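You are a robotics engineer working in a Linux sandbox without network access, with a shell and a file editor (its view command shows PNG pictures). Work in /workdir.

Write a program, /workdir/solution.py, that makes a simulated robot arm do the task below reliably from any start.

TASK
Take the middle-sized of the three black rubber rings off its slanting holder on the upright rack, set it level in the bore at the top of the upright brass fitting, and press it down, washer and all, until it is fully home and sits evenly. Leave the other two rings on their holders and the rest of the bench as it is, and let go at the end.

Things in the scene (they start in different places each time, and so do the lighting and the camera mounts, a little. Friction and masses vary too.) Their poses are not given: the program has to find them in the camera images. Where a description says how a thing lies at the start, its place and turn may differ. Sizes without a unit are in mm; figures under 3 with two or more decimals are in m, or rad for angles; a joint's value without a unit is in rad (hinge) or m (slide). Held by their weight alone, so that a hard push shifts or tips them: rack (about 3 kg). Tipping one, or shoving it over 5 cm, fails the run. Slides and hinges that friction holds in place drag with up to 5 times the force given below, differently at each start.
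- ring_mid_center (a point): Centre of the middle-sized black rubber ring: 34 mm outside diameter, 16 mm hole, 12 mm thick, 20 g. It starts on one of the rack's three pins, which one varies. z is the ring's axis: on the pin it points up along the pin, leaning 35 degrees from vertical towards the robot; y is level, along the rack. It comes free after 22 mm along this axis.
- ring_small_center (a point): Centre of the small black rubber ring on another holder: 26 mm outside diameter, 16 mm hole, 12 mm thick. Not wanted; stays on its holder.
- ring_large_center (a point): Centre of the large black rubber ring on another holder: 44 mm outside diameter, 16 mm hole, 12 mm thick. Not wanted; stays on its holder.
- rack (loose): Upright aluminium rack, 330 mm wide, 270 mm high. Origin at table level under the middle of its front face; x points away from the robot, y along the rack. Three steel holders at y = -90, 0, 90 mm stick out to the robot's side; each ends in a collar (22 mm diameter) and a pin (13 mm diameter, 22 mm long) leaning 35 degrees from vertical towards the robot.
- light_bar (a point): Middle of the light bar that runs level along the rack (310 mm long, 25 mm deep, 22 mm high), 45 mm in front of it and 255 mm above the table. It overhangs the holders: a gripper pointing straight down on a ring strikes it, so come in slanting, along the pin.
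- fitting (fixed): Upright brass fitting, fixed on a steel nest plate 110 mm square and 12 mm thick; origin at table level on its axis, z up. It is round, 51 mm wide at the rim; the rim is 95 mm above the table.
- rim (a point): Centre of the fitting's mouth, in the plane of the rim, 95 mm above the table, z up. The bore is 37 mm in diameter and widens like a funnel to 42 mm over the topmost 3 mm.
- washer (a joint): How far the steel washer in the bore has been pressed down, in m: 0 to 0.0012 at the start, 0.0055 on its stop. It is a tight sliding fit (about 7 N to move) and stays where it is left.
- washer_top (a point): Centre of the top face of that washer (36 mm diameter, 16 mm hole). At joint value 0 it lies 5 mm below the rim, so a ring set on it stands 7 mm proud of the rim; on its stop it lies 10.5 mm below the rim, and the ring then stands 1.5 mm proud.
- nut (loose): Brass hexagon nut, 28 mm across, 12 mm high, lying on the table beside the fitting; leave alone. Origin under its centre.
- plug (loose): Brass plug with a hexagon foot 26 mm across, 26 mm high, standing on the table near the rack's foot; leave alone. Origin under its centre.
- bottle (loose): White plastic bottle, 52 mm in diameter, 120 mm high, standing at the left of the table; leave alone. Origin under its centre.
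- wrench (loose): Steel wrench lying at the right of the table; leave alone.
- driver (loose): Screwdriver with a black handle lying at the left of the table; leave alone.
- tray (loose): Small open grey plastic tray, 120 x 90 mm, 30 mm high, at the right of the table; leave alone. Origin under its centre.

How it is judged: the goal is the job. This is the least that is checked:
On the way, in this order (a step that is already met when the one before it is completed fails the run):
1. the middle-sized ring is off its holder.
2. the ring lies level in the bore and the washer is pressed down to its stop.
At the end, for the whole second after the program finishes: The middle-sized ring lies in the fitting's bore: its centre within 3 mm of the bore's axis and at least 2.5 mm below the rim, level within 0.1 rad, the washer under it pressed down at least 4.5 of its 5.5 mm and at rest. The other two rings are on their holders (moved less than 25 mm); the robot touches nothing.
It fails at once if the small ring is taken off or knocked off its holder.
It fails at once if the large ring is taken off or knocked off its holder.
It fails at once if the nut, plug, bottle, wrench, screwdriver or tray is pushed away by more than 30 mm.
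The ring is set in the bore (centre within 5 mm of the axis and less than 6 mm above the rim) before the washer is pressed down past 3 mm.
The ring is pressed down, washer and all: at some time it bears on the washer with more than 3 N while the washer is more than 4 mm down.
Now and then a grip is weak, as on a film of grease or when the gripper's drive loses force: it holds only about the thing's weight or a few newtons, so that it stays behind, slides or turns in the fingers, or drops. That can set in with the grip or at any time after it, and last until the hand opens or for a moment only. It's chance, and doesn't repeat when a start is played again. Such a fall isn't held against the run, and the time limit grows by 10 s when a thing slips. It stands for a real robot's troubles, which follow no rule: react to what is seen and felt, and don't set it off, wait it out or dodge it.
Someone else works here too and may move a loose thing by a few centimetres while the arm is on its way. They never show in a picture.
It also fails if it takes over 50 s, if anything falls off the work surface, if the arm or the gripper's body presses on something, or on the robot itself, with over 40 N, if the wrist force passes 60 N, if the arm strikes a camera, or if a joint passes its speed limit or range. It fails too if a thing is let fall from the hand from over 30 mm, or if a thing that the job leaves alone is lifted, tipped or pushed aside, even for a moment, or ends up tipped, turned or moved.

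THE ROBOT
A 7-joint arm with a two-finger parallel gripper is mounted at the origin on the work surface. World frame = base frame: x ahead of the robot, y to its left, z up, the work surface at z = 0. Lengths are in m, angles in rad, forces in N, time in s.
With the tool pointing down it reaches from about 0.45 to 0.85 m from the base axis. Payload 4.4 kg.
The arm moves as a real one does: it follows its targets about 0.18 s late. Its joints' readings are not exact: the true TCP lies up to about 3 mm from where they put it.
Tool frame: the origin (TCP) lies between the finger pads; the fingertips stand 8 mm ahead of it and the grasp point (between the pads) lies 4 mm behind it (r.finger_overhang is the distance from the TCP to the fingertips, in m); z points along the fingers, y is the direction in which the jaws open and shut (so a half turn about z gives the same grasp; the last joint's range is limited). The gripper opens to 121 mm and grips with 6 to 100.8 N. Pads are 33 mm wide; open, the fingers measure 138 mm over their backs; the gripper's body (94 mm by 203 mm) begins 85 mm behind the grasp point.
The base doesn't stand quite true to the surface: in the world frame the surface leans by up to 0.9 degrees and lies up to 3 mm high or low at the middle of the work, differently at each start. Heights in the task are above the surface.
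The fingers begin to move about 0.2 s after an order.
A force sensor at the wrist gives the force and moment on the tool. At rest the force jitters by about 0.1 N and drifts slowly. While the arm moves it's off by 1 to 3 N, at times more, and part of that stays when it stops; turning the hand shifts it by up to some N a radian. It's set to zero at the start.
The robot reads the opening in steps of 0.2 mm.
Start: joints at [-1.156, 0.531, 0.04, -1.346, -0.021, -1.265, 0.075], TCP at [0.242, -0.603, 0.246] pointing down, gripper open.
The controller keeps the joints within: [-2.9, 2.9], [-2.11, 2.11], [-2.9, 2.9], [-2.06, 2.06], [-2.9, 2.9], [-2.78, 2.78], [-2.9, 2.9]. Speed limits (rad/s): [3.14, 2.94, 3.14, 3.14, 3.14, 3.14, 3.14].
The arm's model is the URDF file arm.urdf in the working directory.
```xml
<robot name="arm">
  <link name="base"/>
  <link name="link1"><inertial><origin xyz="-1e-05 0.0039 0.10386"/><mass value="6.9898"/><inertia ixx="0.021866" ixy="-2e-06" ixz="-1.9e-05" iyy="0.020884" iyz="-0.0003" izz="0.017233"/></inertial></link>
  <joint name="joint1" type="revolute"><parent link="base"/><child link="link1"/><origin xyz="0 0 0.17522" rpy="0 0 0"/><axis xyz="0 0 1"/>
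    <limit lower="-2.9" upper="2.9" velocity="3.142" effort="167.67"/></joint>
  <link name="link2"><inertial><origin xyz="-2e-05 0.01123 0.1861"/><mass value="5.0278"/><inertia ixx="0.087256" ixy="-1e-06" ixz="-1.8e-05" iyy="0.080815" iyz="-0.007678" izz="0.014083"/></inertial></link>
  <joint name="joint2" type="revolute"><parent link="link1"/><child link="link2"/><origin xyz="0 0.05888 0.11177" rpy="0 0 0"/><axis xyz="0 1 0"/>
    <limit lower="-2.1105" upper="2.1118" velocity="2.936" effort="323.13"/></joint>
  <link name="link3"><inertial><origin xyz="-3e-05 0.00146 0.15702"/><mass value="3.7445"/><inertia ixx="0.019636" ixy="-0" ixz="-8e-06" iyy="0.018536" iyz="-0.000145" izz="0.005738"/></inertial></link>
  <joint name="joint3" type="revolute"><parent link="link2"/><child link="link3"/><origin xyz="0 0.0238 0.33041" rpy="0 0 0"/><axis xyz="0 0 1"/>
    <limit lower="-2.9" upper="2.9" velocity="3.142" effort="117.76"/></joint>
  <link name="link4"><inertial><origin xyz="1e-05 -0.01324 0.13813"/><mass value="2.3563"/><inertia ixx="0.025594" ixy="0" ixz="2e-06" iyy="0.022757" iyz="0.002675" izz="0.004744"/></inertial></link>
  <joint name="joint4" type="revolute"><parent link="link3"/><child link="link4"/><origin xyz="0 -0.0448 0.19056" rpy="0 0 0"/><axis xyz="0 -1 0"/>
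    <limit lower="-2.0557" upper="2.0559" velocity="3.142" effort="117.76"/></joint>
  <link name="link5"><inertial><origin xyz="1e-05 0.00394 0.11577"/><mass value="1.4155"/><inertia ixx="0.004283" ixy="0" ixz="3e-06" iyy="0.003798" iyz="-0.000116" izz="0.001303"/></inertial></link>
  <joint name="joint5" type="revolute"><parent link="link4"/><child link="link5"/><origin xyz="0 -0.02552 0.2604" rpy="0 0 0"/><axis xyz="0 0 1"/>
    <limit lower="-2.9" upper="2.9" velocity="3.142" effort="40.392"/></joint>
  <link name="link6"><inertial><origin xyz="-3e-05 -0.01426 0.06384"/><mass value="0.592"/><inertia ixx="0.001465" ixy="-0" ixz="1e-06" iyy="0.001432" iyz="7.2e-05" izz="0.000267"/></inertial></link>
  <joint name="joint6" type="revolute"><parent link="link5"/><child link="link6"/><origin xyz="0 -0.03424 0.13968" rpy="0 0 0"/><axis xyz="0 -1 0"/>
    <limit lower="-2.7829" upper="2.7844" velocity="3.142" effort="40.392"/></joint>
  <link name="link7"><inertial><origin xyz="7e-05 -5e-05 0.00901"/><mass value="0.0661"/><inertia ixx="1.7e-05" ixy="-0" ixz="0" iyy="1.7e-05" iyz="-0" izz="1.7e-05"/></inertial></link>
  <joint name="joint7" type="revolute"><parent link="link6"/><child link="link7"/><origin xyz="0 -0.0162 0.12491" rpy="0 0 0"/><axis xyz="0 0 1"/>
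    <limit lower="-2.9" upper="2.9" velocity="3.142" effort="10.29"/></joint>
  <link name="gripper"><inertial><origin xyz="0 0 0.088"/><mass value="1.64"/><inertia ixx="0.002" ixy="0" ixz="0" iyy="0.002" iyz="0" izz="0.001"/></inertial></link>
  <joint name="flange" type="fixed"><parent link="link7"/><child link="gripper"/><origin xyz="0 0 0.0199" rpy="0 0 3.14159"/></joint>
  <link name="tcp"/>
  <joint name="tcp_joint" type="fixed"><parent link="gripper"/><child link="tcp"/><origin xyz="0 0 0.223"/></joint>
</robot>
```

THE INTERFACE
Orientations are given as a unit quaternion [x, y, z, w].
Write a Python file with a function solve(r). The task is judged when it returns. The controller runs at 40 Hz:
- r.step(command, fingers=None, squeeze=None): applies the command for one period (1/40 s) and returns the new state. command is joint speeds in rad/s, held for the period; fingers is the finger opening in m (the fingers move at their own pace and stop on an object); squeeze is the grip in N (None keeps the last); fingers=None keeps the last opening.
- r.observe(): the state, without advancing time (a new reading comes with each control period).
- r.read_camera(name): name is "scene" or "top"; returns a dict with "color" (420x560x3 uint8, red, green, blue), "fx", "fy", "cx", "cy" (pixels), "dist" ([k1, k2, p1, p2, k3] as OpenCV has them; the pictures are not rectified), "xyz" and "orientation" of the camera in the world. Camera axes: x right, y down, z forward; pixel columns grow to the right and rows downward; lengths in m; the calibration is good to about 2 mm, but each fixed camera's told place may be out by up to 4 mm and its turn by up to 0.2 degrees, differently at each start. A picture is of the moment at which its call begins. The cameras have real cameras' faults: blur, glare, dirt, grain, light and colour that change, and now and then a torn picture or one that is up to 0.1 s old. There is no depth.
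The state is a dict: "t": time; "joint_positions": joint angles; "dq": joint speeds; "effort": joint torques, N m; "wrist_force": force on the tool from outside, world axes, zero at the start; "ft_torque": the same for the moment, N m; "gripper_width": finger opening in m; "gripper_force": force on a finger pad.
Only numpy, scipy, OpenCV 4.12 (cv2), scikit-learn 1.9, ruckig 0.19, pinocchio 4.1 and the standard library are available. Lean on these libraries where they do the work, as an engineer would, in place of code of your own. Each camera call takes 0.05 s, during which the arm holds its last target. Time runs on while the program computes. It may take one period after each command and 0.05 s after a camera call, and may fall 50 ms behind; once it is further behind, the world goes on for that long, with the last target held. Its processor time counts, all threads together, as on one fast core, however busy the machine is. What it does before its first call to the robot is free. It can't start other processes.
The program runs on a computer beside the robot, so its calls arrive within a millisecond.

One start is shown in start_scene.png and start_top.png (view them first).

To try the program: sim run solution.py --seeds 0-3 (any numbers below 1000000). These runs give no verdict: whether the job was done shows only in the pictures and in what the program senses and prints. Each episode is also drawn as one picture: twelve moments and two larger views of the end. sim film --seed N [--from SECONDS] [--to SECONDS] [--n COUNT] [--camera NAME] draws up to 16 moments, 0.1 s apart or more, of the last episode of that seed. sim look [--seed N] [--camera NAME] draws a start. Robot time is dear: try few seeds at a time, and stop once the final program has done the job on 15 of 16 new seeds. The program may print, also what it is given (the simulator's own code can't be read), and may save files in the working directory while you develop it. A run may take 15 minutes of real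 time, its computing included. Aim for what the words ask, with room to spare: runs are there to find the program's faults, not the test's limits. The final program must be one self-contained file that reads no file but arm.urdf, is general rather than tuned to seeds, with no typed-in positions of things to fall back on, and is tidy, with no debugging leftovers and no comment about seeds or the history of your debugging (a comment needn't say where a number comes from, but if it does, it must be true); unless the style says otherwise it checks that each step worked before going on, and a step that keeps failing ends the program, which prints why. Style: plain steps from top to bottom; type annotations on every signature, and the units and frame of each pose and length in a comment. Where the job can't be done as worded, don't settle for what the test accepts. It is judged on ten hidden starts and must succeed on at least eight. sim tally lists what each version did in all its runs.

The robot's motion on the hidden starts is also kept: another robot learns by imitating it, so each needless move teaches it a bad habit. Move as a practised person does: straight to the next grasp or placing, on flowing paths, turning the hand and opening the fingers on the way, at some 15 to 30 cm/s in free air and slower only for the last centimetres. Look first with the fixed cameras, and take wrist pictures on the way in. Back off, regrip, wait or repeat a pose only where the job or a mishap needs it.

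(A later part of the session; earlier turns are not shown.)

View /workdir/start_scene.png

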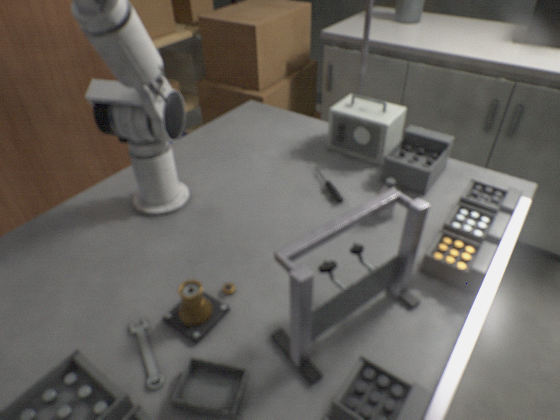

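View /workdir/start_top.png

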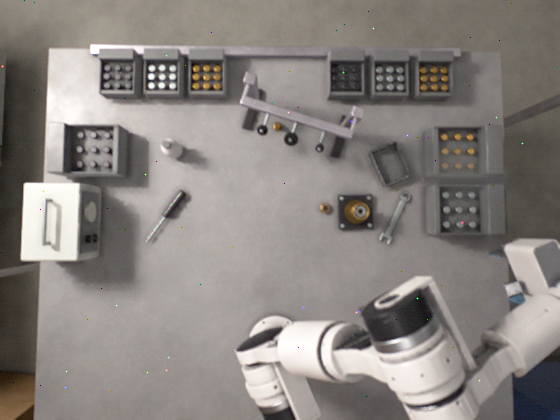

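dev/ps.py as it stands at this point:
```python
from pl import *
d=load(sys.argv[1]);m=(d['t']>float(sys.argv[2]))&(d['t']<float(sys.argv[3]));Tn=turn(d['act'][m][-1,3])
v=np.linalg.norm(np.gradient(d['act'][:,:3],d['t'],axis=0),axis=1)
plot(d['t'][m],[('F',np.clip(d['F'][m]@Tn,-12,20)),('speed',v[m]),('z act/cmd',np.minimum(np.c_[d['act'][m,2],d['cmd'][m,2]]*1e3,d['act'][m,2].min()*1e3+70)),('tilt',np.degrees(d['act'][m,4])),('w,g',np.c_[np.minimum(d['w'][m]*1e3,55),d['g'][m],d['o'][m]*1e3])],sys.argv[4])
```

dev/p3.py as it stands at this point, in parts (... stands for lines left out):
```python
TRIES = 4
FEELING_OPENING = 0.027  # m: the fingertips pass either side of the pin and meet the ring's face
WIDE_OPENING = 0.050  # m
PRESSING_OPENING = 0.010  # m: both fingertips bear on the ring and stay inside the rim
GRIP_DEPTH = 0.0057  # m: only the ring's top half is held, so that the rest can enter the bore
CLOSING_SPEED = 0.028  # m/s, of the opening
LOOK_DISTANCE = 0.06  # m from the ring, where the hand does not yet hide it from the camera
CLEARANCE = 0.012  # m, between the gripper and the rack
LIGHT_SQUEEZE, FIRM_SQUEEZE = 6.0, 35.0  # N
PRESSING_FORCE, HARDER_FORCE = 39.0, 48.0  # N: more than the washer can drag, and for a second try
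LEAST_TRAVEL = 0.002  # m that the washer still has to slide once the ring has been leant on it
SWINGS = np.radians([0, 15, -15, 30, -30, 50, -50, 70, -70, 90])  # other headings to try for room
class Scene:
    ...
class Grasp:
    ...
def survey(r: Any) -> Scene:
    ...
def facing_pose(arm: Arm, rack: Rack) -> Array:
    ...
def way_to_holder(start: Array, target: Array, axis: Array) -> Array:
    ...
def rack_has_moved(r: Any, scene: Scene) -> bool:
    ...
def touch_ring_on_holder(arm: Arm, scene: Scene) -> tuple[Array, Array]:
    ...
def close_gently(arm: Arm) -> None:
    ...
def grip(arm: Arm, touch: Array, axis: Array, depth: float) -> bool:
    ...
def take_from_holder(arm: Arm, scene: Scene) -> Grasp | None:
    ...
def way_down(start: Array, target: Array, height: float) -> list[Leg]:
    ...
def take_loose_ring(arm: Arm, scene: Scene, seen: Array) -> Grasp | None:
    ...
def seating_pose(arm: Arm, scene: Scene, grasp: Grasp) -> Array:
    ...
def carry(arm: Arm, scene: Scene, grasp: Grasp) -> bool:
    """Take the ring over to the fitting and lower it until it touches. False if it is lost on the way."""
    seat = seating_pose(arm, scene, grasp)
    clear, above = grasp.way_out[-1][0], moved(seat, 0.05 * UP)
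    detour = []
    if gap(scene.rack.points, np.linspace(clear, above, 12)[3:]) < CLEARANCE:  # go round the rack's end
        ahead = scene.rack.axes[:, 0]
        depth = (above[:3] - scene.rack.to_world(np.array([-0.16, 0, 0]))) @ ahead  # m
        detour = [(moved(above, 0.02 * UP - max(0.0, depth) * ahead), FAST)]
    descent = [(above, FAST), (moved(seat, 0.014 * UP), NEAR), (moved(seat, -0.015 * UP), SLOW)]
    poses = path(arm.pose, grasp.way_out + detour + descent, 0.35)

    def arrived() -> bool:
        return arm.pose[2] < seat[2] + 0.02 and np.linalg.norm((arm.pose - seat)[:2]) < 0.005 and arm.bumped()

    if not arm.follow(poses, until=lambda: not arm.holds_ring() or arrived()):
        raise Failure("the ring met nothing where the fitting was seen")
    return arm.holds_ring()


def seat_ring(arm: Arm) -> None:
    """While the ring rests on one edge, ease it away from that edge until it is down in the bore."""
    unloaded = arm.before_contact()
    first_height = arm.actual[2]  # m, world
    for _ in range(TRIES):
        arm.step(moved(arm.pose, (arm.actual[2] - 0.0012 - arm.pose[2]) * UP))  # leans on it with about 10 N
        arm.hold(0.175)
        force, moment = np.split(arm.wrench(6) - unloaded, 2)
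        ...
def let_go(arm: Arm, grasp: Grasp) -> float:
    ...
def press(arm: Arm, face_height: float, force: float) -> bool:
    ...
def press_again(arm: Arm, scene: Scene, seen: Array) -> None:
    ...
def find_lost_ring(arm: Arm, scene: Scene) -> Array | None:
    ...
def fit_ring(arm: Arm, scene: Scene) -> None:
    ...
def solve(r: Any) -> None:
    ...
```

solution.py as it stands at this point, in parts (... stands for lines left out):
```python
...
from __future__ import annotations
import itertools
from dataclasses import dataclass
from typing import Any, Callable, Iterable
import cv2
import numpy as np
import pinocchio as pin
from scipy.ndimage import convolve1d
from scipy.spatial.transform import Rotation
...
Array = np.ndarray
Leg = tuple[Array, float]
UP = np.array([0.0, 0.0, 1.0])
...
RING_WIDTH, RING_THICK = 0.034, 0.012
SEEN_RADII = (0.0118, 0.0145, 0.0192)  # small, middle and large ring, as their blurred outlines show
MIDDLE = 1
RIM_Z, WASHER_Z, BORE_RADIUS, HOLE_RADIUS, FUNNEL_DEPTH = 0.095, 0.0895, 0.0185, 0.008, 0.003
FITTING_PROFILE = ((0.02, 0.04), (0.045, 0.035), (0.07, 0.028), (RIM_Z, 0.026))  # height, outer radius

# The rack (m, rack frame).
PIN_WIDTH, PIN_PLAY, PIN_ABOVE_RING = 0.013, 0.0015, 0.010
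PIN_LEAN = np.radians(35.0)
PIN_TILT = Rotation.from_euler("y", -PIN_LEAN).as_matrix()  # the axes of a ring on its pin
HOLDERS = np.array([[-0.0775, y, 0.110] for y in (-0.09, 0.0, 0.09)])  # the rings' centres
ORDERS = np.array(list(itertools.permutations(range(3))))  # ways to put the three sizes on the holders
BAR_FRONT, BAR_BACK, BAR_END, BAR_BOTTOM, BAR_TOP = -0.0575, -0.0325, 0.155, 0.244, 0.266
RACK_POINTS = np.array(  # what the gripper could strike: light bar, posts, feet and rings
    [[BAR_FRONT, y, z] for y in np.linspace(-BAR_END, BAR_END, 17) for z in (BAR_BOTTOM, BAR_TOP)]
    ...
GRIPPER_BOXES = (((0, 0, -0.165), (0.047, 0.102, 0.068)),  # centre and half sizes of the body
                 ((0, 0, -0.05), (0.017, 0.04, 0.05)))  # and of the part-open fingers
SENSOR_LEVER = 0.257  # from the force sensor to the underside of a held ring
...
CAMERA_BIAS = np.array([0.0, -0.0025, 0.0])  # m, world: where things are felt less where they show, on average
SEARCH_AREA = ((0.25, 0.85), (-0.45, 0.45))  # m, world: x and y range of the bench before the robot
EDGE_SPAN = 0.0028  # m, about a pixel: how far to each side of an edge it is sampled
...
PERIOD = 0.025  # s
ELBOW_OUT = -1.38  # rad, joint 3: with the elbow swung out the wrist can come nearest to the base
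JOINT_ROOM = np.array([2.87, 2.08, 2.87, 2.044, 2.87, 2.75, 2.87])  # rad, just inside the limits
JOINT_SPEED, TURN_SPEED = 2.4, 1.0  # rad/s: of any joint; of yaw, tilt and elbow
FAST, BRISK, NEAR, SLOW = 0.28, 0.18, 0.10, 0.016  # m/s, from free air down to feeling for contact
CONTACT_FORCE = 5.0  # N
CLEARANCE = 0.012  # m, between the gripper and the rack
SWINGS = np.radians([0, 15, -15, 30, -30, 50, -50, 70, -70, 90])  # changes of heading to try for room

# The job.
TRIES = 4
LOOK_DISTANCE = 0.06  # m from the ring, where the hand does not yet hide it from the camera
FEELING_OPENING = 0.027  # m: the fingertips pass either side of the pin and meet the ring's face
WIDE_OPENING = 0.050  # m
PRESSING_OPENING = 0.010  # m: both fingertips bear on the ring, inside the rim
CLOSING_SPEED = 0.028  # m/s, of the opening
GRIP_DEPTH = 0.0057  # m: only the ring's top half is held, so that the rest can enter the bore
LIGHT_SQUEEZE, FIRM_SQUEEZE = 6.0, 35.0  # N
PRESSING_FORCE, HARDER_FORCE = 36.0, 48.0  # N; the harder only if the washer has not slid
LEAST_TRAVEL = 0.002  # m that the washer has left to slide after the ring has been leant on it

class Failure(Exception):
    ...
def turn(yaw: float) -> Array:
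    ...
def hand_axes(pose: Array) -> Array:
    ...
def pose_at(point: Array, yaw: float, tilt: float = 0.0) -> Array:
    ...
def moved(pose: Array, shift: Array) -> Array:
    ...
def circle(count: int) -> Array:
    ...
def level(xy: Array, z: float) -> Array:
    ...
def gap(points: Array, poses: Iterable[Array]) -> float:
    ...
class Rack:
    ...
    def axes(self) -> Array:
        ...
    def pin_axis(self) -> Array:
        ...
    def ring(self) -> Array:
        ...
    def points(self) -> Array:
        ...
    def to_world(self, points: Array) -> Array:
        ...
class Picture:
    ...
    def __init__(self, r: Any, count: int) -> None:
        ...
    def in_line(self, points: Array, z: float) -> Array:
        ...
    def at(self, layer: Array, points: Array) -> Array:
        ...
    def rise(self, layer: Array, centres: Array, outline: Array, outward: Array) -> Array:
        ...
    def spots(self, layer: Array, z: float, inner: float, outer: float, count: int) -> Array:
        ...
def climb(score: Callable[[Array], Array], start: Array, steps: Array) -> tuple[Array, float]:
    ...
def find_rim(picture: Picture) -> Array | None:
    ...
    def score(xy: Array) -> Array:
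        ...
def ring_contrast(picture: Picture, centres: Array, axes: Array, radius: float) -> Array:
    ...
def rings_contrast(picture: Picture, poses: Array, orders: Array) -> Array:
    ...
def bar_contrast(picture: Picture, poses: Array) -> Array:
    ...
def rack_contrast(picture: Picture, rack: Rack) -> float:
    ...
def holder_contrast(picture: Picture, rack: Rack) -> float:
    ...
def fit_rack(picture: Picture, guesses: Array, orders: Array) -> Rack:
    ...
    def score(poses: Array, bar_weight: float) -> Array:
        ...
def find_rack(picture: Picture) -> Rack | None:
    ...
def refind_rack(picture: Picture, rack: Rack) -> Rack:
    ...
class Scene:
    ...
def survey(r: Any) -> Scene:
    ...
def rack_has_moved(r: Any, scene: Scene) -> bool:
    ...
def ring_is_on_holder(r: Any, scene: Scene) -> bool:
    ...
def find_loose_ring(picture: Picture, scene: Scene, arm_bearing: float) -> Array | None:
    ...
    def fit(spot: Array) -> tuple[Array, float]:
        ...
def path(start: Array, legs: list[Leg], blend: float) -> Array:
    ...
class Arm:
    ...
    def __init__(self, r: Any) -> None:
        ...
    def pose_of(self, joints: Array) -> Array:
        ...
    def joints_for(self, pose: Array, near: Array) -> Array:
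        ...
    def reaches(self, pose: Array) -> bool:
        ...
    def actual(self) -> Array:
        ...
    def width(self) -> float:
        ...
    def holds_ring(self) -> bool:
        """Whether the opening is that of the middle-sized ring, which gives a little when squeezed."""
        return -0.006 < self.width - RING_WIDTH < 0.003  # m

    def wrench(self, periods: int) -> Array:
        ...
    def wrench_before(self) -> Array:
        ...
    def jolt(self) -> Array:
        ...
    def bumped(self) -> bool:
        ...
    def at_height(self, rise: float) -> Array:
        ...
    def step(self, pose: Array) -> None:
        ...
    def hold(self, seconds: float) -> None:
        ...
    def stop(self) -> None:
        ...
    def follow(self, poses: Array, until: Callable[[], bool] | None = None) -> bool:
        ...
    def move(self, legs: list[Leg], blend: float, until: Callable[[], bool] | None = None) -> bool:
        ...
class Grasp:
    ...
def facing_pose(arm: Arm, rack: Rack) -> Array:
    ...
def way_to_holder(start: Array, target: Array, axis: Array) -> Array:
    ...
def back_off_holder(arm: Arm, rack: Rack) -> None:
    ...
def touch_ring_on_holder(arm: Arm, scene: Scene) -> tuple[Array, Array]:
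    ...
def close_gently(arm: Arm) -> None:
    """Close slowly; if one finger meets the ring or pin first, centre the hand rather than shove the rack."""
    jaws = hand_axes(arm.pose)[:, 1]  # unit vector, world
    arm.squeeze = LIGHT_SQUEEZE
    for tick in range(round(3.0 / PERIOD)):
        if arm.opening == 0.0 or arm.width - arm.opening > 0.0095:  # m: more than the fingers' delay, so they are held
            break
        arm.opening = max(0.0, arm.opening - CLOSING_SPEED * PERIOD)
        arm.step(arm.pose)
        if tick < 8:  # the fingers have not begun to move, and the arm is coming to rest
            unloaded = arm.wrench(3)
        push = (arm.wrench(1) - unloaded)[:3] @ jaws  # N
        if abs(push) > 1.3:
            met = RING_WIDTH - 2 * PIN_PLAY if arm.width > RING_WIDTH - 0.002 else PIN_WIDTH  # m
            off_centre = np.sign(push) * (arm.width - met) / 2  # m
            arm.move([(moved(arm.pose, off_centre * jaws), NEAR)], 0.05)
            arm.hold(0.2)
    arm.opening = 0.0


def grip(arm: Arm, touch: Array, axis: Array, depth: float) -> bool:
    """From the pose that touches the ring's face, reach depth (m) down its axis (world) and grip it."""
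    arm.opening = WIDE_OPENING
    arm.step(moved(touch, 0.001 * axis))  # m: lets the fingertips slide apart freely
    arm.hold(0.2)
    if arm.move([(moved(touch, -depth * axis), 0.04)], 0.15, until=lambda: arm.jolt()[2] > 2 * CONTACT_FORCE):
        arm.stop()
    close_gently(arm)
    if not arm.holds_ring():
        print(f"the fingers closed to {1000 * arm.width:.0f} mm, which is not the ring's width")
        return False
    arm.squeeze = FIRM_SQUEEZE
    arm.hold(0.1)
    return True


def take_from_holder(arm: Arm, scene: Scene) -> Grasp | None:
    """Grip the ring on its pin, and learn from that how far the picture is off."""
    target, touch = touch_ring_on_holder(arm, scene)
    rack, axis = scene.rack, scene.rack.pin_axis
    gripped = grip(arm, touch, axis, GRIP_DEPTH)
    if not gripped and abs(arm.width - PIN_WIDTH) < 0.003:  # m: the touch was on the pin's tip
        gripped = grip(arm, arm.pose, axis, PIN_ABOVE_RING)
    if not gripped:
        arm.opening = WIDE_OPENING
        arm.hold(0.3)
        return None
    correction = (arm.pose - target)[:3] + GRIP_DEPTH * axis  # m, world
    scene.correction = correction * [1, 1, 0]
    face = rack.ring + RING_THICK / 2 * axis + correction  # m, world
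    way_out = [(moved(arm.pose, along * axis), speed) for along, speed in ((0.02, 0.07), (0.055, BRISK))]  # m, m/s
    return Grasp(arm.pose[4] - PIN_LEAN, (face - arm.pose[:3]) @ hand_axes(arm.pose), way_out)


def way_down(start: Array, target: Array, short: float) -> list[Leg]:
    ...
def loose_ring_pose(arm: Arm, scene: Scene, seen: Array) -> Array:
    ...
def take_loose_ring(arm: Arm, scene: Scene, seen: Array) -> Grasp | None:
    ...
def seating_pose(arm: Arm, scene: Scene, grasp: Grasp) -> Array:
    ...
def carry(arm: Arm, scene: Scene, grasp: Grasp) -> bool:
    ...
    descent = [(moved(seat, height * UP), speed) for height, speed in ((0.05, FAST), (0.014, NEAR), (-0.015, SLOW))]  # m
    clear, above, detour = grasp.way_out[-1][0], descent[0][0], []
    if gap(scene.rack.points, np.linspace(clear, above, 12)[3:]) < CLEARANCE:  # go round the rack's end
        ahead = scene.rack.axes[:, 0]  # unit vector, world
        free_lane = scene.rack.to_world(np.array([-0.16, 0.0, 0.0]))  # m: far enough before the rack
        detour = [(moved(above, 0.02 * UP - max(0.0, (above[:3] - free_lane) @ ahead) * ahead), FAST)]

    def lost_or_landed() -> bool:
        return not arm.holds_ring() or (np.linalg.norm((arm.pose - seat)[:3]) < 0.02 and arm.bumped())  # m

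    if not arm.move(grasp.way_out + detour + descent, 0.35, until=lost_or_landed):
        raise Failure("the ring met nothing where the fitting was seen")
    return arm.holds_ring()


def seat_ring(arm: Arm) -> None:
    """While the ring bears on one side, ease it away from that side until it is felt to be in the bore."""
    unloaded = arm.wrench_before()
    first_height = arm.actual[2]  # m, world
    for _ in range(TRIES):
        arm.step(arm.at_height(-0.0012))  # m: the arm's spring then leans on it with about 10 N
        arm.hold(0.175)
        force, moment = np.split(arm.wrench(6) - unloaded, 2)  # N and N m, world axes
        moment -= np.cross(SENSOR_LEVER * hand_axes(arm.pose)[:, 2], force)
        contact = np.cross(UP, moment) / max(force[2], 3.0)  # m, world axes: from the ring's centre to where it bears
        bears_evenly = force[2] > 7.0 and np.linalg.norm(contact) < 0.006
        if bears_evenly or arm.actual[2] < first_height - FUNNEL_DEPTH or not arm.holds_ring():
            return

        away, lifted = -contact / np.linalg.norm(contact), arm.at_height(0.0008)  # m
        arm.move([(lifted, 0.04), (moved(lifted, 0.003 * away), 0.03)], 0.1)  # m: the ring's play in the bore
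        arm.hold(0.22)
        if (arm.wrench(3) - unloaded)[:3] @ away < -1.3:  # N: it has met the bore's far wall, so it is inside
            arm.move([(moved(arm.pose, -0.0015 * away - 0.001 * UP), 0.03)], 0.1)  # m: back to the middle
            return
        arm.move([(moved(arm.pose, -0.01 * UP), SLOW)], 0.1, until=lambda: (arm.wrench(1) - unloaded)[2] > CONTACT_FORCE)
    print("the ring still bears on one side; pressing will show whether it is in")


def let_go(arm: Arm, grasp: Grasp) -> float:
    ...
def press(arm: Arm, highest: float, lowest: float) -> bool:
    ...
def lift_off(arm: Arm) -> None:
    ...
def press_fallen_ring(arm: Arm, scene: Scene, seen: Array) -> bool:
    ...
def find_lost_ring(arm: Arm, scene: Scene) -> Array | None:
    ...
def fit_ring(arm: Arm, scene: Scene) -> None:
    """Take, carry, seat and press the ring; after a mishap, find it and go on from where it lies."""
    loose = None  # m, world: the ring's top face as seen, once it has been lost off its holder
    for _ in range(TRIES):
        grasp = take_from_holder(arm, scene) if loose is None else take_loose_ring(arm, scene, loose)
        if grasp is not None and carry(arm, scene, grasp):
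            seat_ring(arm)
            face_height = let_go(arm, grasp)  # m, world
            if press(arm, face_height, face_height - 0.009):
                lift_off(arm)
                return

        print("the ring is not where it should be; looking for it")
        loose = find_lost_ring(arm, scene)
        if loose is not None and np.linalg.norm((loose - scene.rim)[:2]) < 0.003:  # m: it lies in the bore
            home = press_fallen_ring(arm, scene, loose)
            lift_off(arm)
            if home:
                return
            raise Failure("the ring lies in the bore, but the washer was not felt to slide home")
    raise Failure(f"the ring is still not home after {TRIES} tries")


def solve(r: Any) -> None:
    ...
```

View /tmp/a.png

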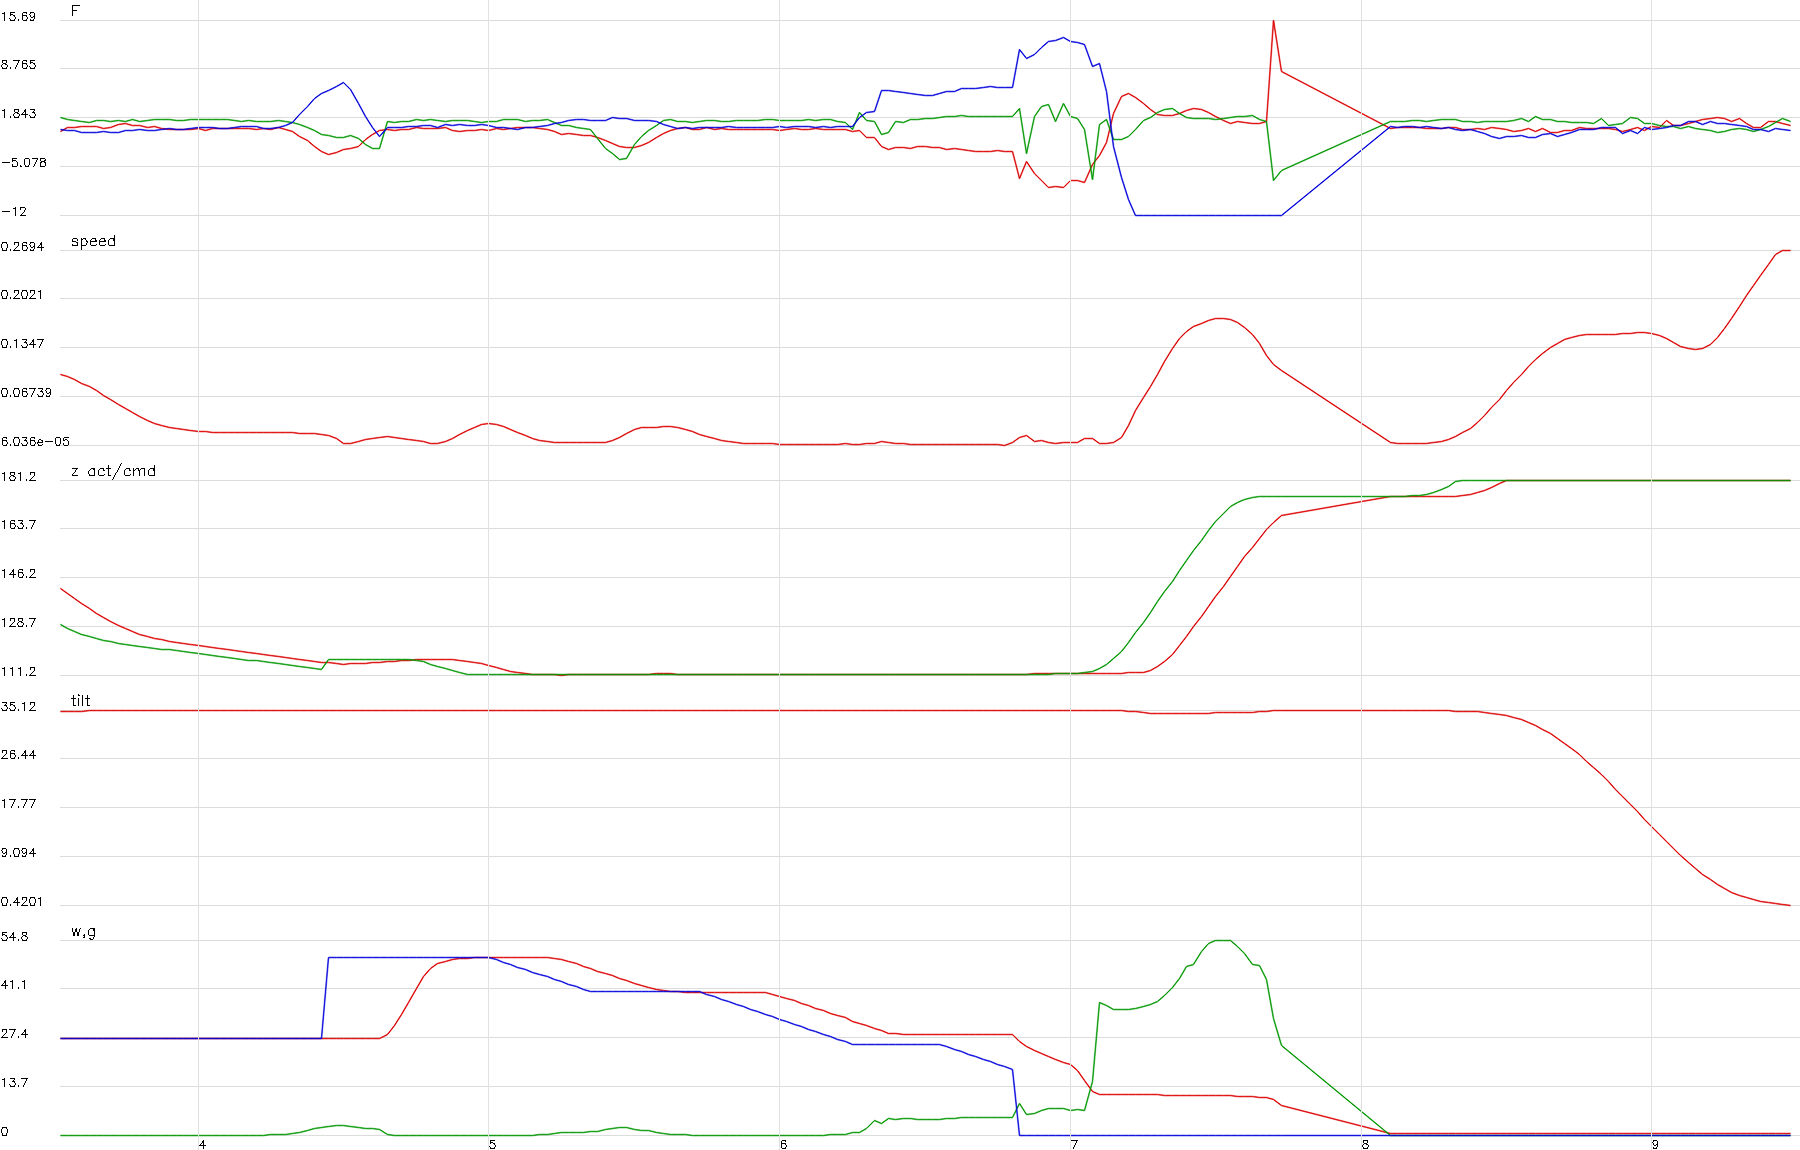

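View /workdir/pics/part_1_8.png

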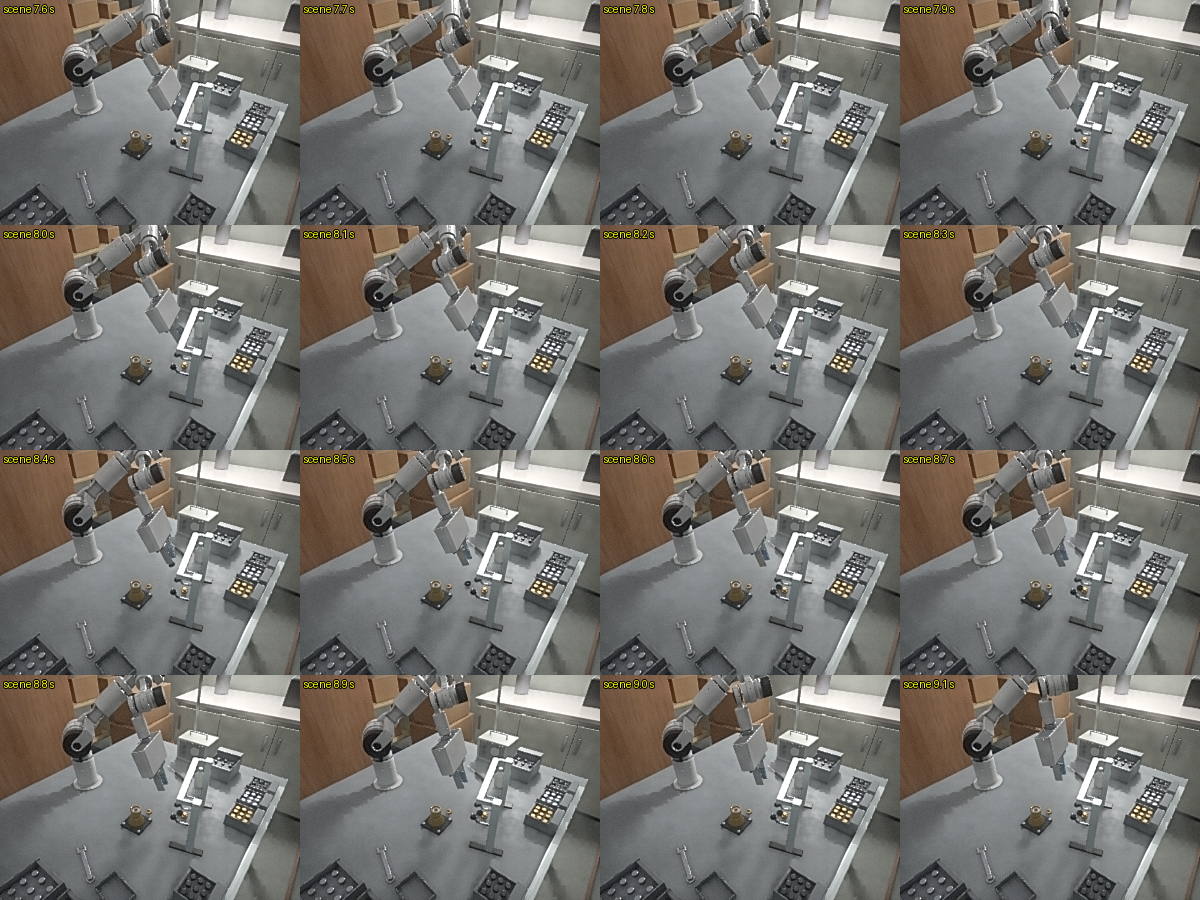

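```bash
cd /workdir; python - <<'E'
s=open('solution.py').read()
def rep(a,b):
    global s
    assert s.count(a)==1,(s.count(a),a); s=s.replace(a,b)
rep("PIN_WIDTH, PIN_PLAY, PIN_ABOVE_RING = 0.013, 0.0015, 0.010","PIN_WIDTH, PIN_LENGTH, PIN_PLAY = 0.013, 0.022, 0.0015")
rep("PRESSING_OPENING = 0.010","HOLDING_OPENING = 0.018  # m: fingers that lose the ring stop short of gripping the pin\nPRESSING_OPENING = 0.010")
rep("return -0.006 < self.width - RING_WIDTH < 0.003  # m","return -0.0035 < self.width - RING_WIDTH < 0.002  # m")
rep('''        if arm.opening == 0.0 or arm.width - arm.opening > 0.0095:  # m: more than the fingers' delay, so they are held
            break
        arm.opening = max(0.0, arm.opening - CLOSING_SPEED * PERIOD)''','''        held = arm.width - arm.opening > 0.0095  # m: more than the fingers' delay accounts for
        if held or arm.width < HOLDING_OPENING + 0.001:
            break
        arm.opening = max(HOLDING_OPENING, arm.opening - CLOSING_SPEED * PERIOD)''')
rep("            arm.hold(0.2)\n    arm.opening = 0.0\n","            arm.hold(0.2)\n    arm.opening = HOLDING_OPENING\n")
a=s.index("    gripped = grip(arm, touch, axis, GRIP_DEPTH)\n");b=s.index("    correction = (arm.pose - target)")
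s=s[:a]+'''    gripped = grip(arm, touch, axis, GRIP_DEPTH)
    if abs((arm.pose - touch)[:3] @ rack.axes[:, 1]) > (FEELING_OPENING - PIN_WIDTH) / 2 - 0.001:  # m
        print("the hand was so far aside that it may have felt the pin instead of the ring; feeling again")
        arm.opening = WIDE_OPENING
        arm.hold(0.15)
        arm.move([(moved(arm.pose, (GRIP_DEPTH + 0.004) * axis), 0.06)], 0.15)  # m, m/s
        arm.opening = FEELING_OPENING
        arm.hold(0.2)
        gripped = arm.move([(moved(arm.pose, -PIN_LENGTH * axis), SLOW)], 0.1, until=arm.bumped)
        touch = moved(arm.pose, (arm.actual - arm.pose)[:3] @ axis * axis)
        gripped = gripped and grip(arm, touch, axis, GRIP_DEPTH)
    if not gripped:
        release(arm)
        return None
'''+s[b:]
rep('''def take_from_holder(''','''def release(arm: Arm) -> None:
    """Stop, and open the fingers before the hand moves again."""
    arm.opening, arm.squeeze = WIDE_OPENING, LIGHT_SQUEEZE
    arm.stop()
    arm.hold(0.2)


def take_from_holder(''')
a=s.index("    def lost_or_landed");b=s.index("def seat_ring")
s=s[:a]+'''    poses = path(arm.pose, grasp.way_out + detour + descent, 0.35)
    free = np.argmax(np.linalg.norm((poses - arm.pose)[:, :3], axis=1) > 1.5 * PIN_LENGTH)
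    if arm.follow(poses[:free], until=lambda: not arm.holds_ring() or arm.jolt()[2] < -1.5 * CONTACT_FORCE):
        print("the ring snagged" if arm.holds_ring() else "the ring slipped out and stayed behind")
        release(arm)
        return False

    def lost_or_landed() -> bool:
        return not arm.holds_ring() or (np.linalg.norm((arm.pose - seat)[:3]) < 0.02 and arm.bumped())  # m

    if not arm.follow(poses[free:], until=lost_or_landed):
        raise Failure("the ring met nothing where the fitting was seen")
    if not arm.holds_ring():
        print("the ring slipped out on the way")
    return arm.holds_ring()


'''+s[b:]
rep('''        print("the ring is not where it should be; looking for it")''','''        print("looking for the ring")''')
open('solution.py','w').write(s)
E
cat solution.py dev/inj.py dev/log.py > dev/run.py; cp solution.py dev/m.py; (cd dev; python ps.py 0.4218 0 10 /tmp/b.png); echo none > dev/mode; sim run dev/run.py --seeds 1; echo shift drop 48 > dev/mode;  sim run dev/run.py --seeds 8,7; cd dev; python ps.py 0.4118 3.5 19 /tmp/a.png
```

View /tmp/a.png

View /tmp/b.png

```text
seed 1: ran (19.07 s)
  peaks (forces smoothed over 0.04 s; joint_speed as a share of its limit): {'wrist_N': 35.14, 'joint_speed': 0.35}
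  printed:
    the fingers closed to 28 mm, which is not the ring's width
    the hand was so far aside that it may have felt the pin instead of the ring; feeling again
    DBG corr [ 2.2 -8.4  0. ] tilt 35 9.95
    pressed the ring 4.8 mm down to a stop, with 33 N
    done: the ring is home
    dev/logs/0.4118.pkl
seed 1 drawn, picture: /workdir/pics/film_27_1.png
1 run
seed 8: ran (12.62 s)
  peaks (forces smoothed over 0.04 s; joint_speed as a share of its limit): {'wrist_N': 14.15, 'joint_speed': 0.37}
  printed:
    the rack has moved by 30 mm
    DBG corr [ 1.9 -0.   0. ] tilt 32 7.45
    the ring slipped out on the way
    looking for the ring
    DBG loose [0.58207 0.01368 0.012  ] [-0.101 -0.029  0.012]
    stopped: the ring has fallen where the gripper cannot get at it
    dev/logs/0.4432.pkl
seed 7: ran (13.07 s)
  peaks (forces smoothed over 0.04 s; joint_speed as a share of its limit): {'wrist_N': 12.92, 'joint_speed': 0.37}
  printed:
    the rack has moved by 30 mm
    DBG corr [ 0.4 -0.2  0. ] tilt 35 7.875
    the ring slipped out on the way
    looking for the ring
    DBG loose [ 0.60175 -0.16089  0.012  ] [-0.062 -0.125  0.012]
    stopped: the ring has fallen where the gripper cannot get at it
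    dev/logs/0.3554.pkl
seed 7 drawn, picture: /workdir/pics/film_29_7.png
seed 8 drawn, picture: /workdir/pics/film_29_8.png
2 run
```

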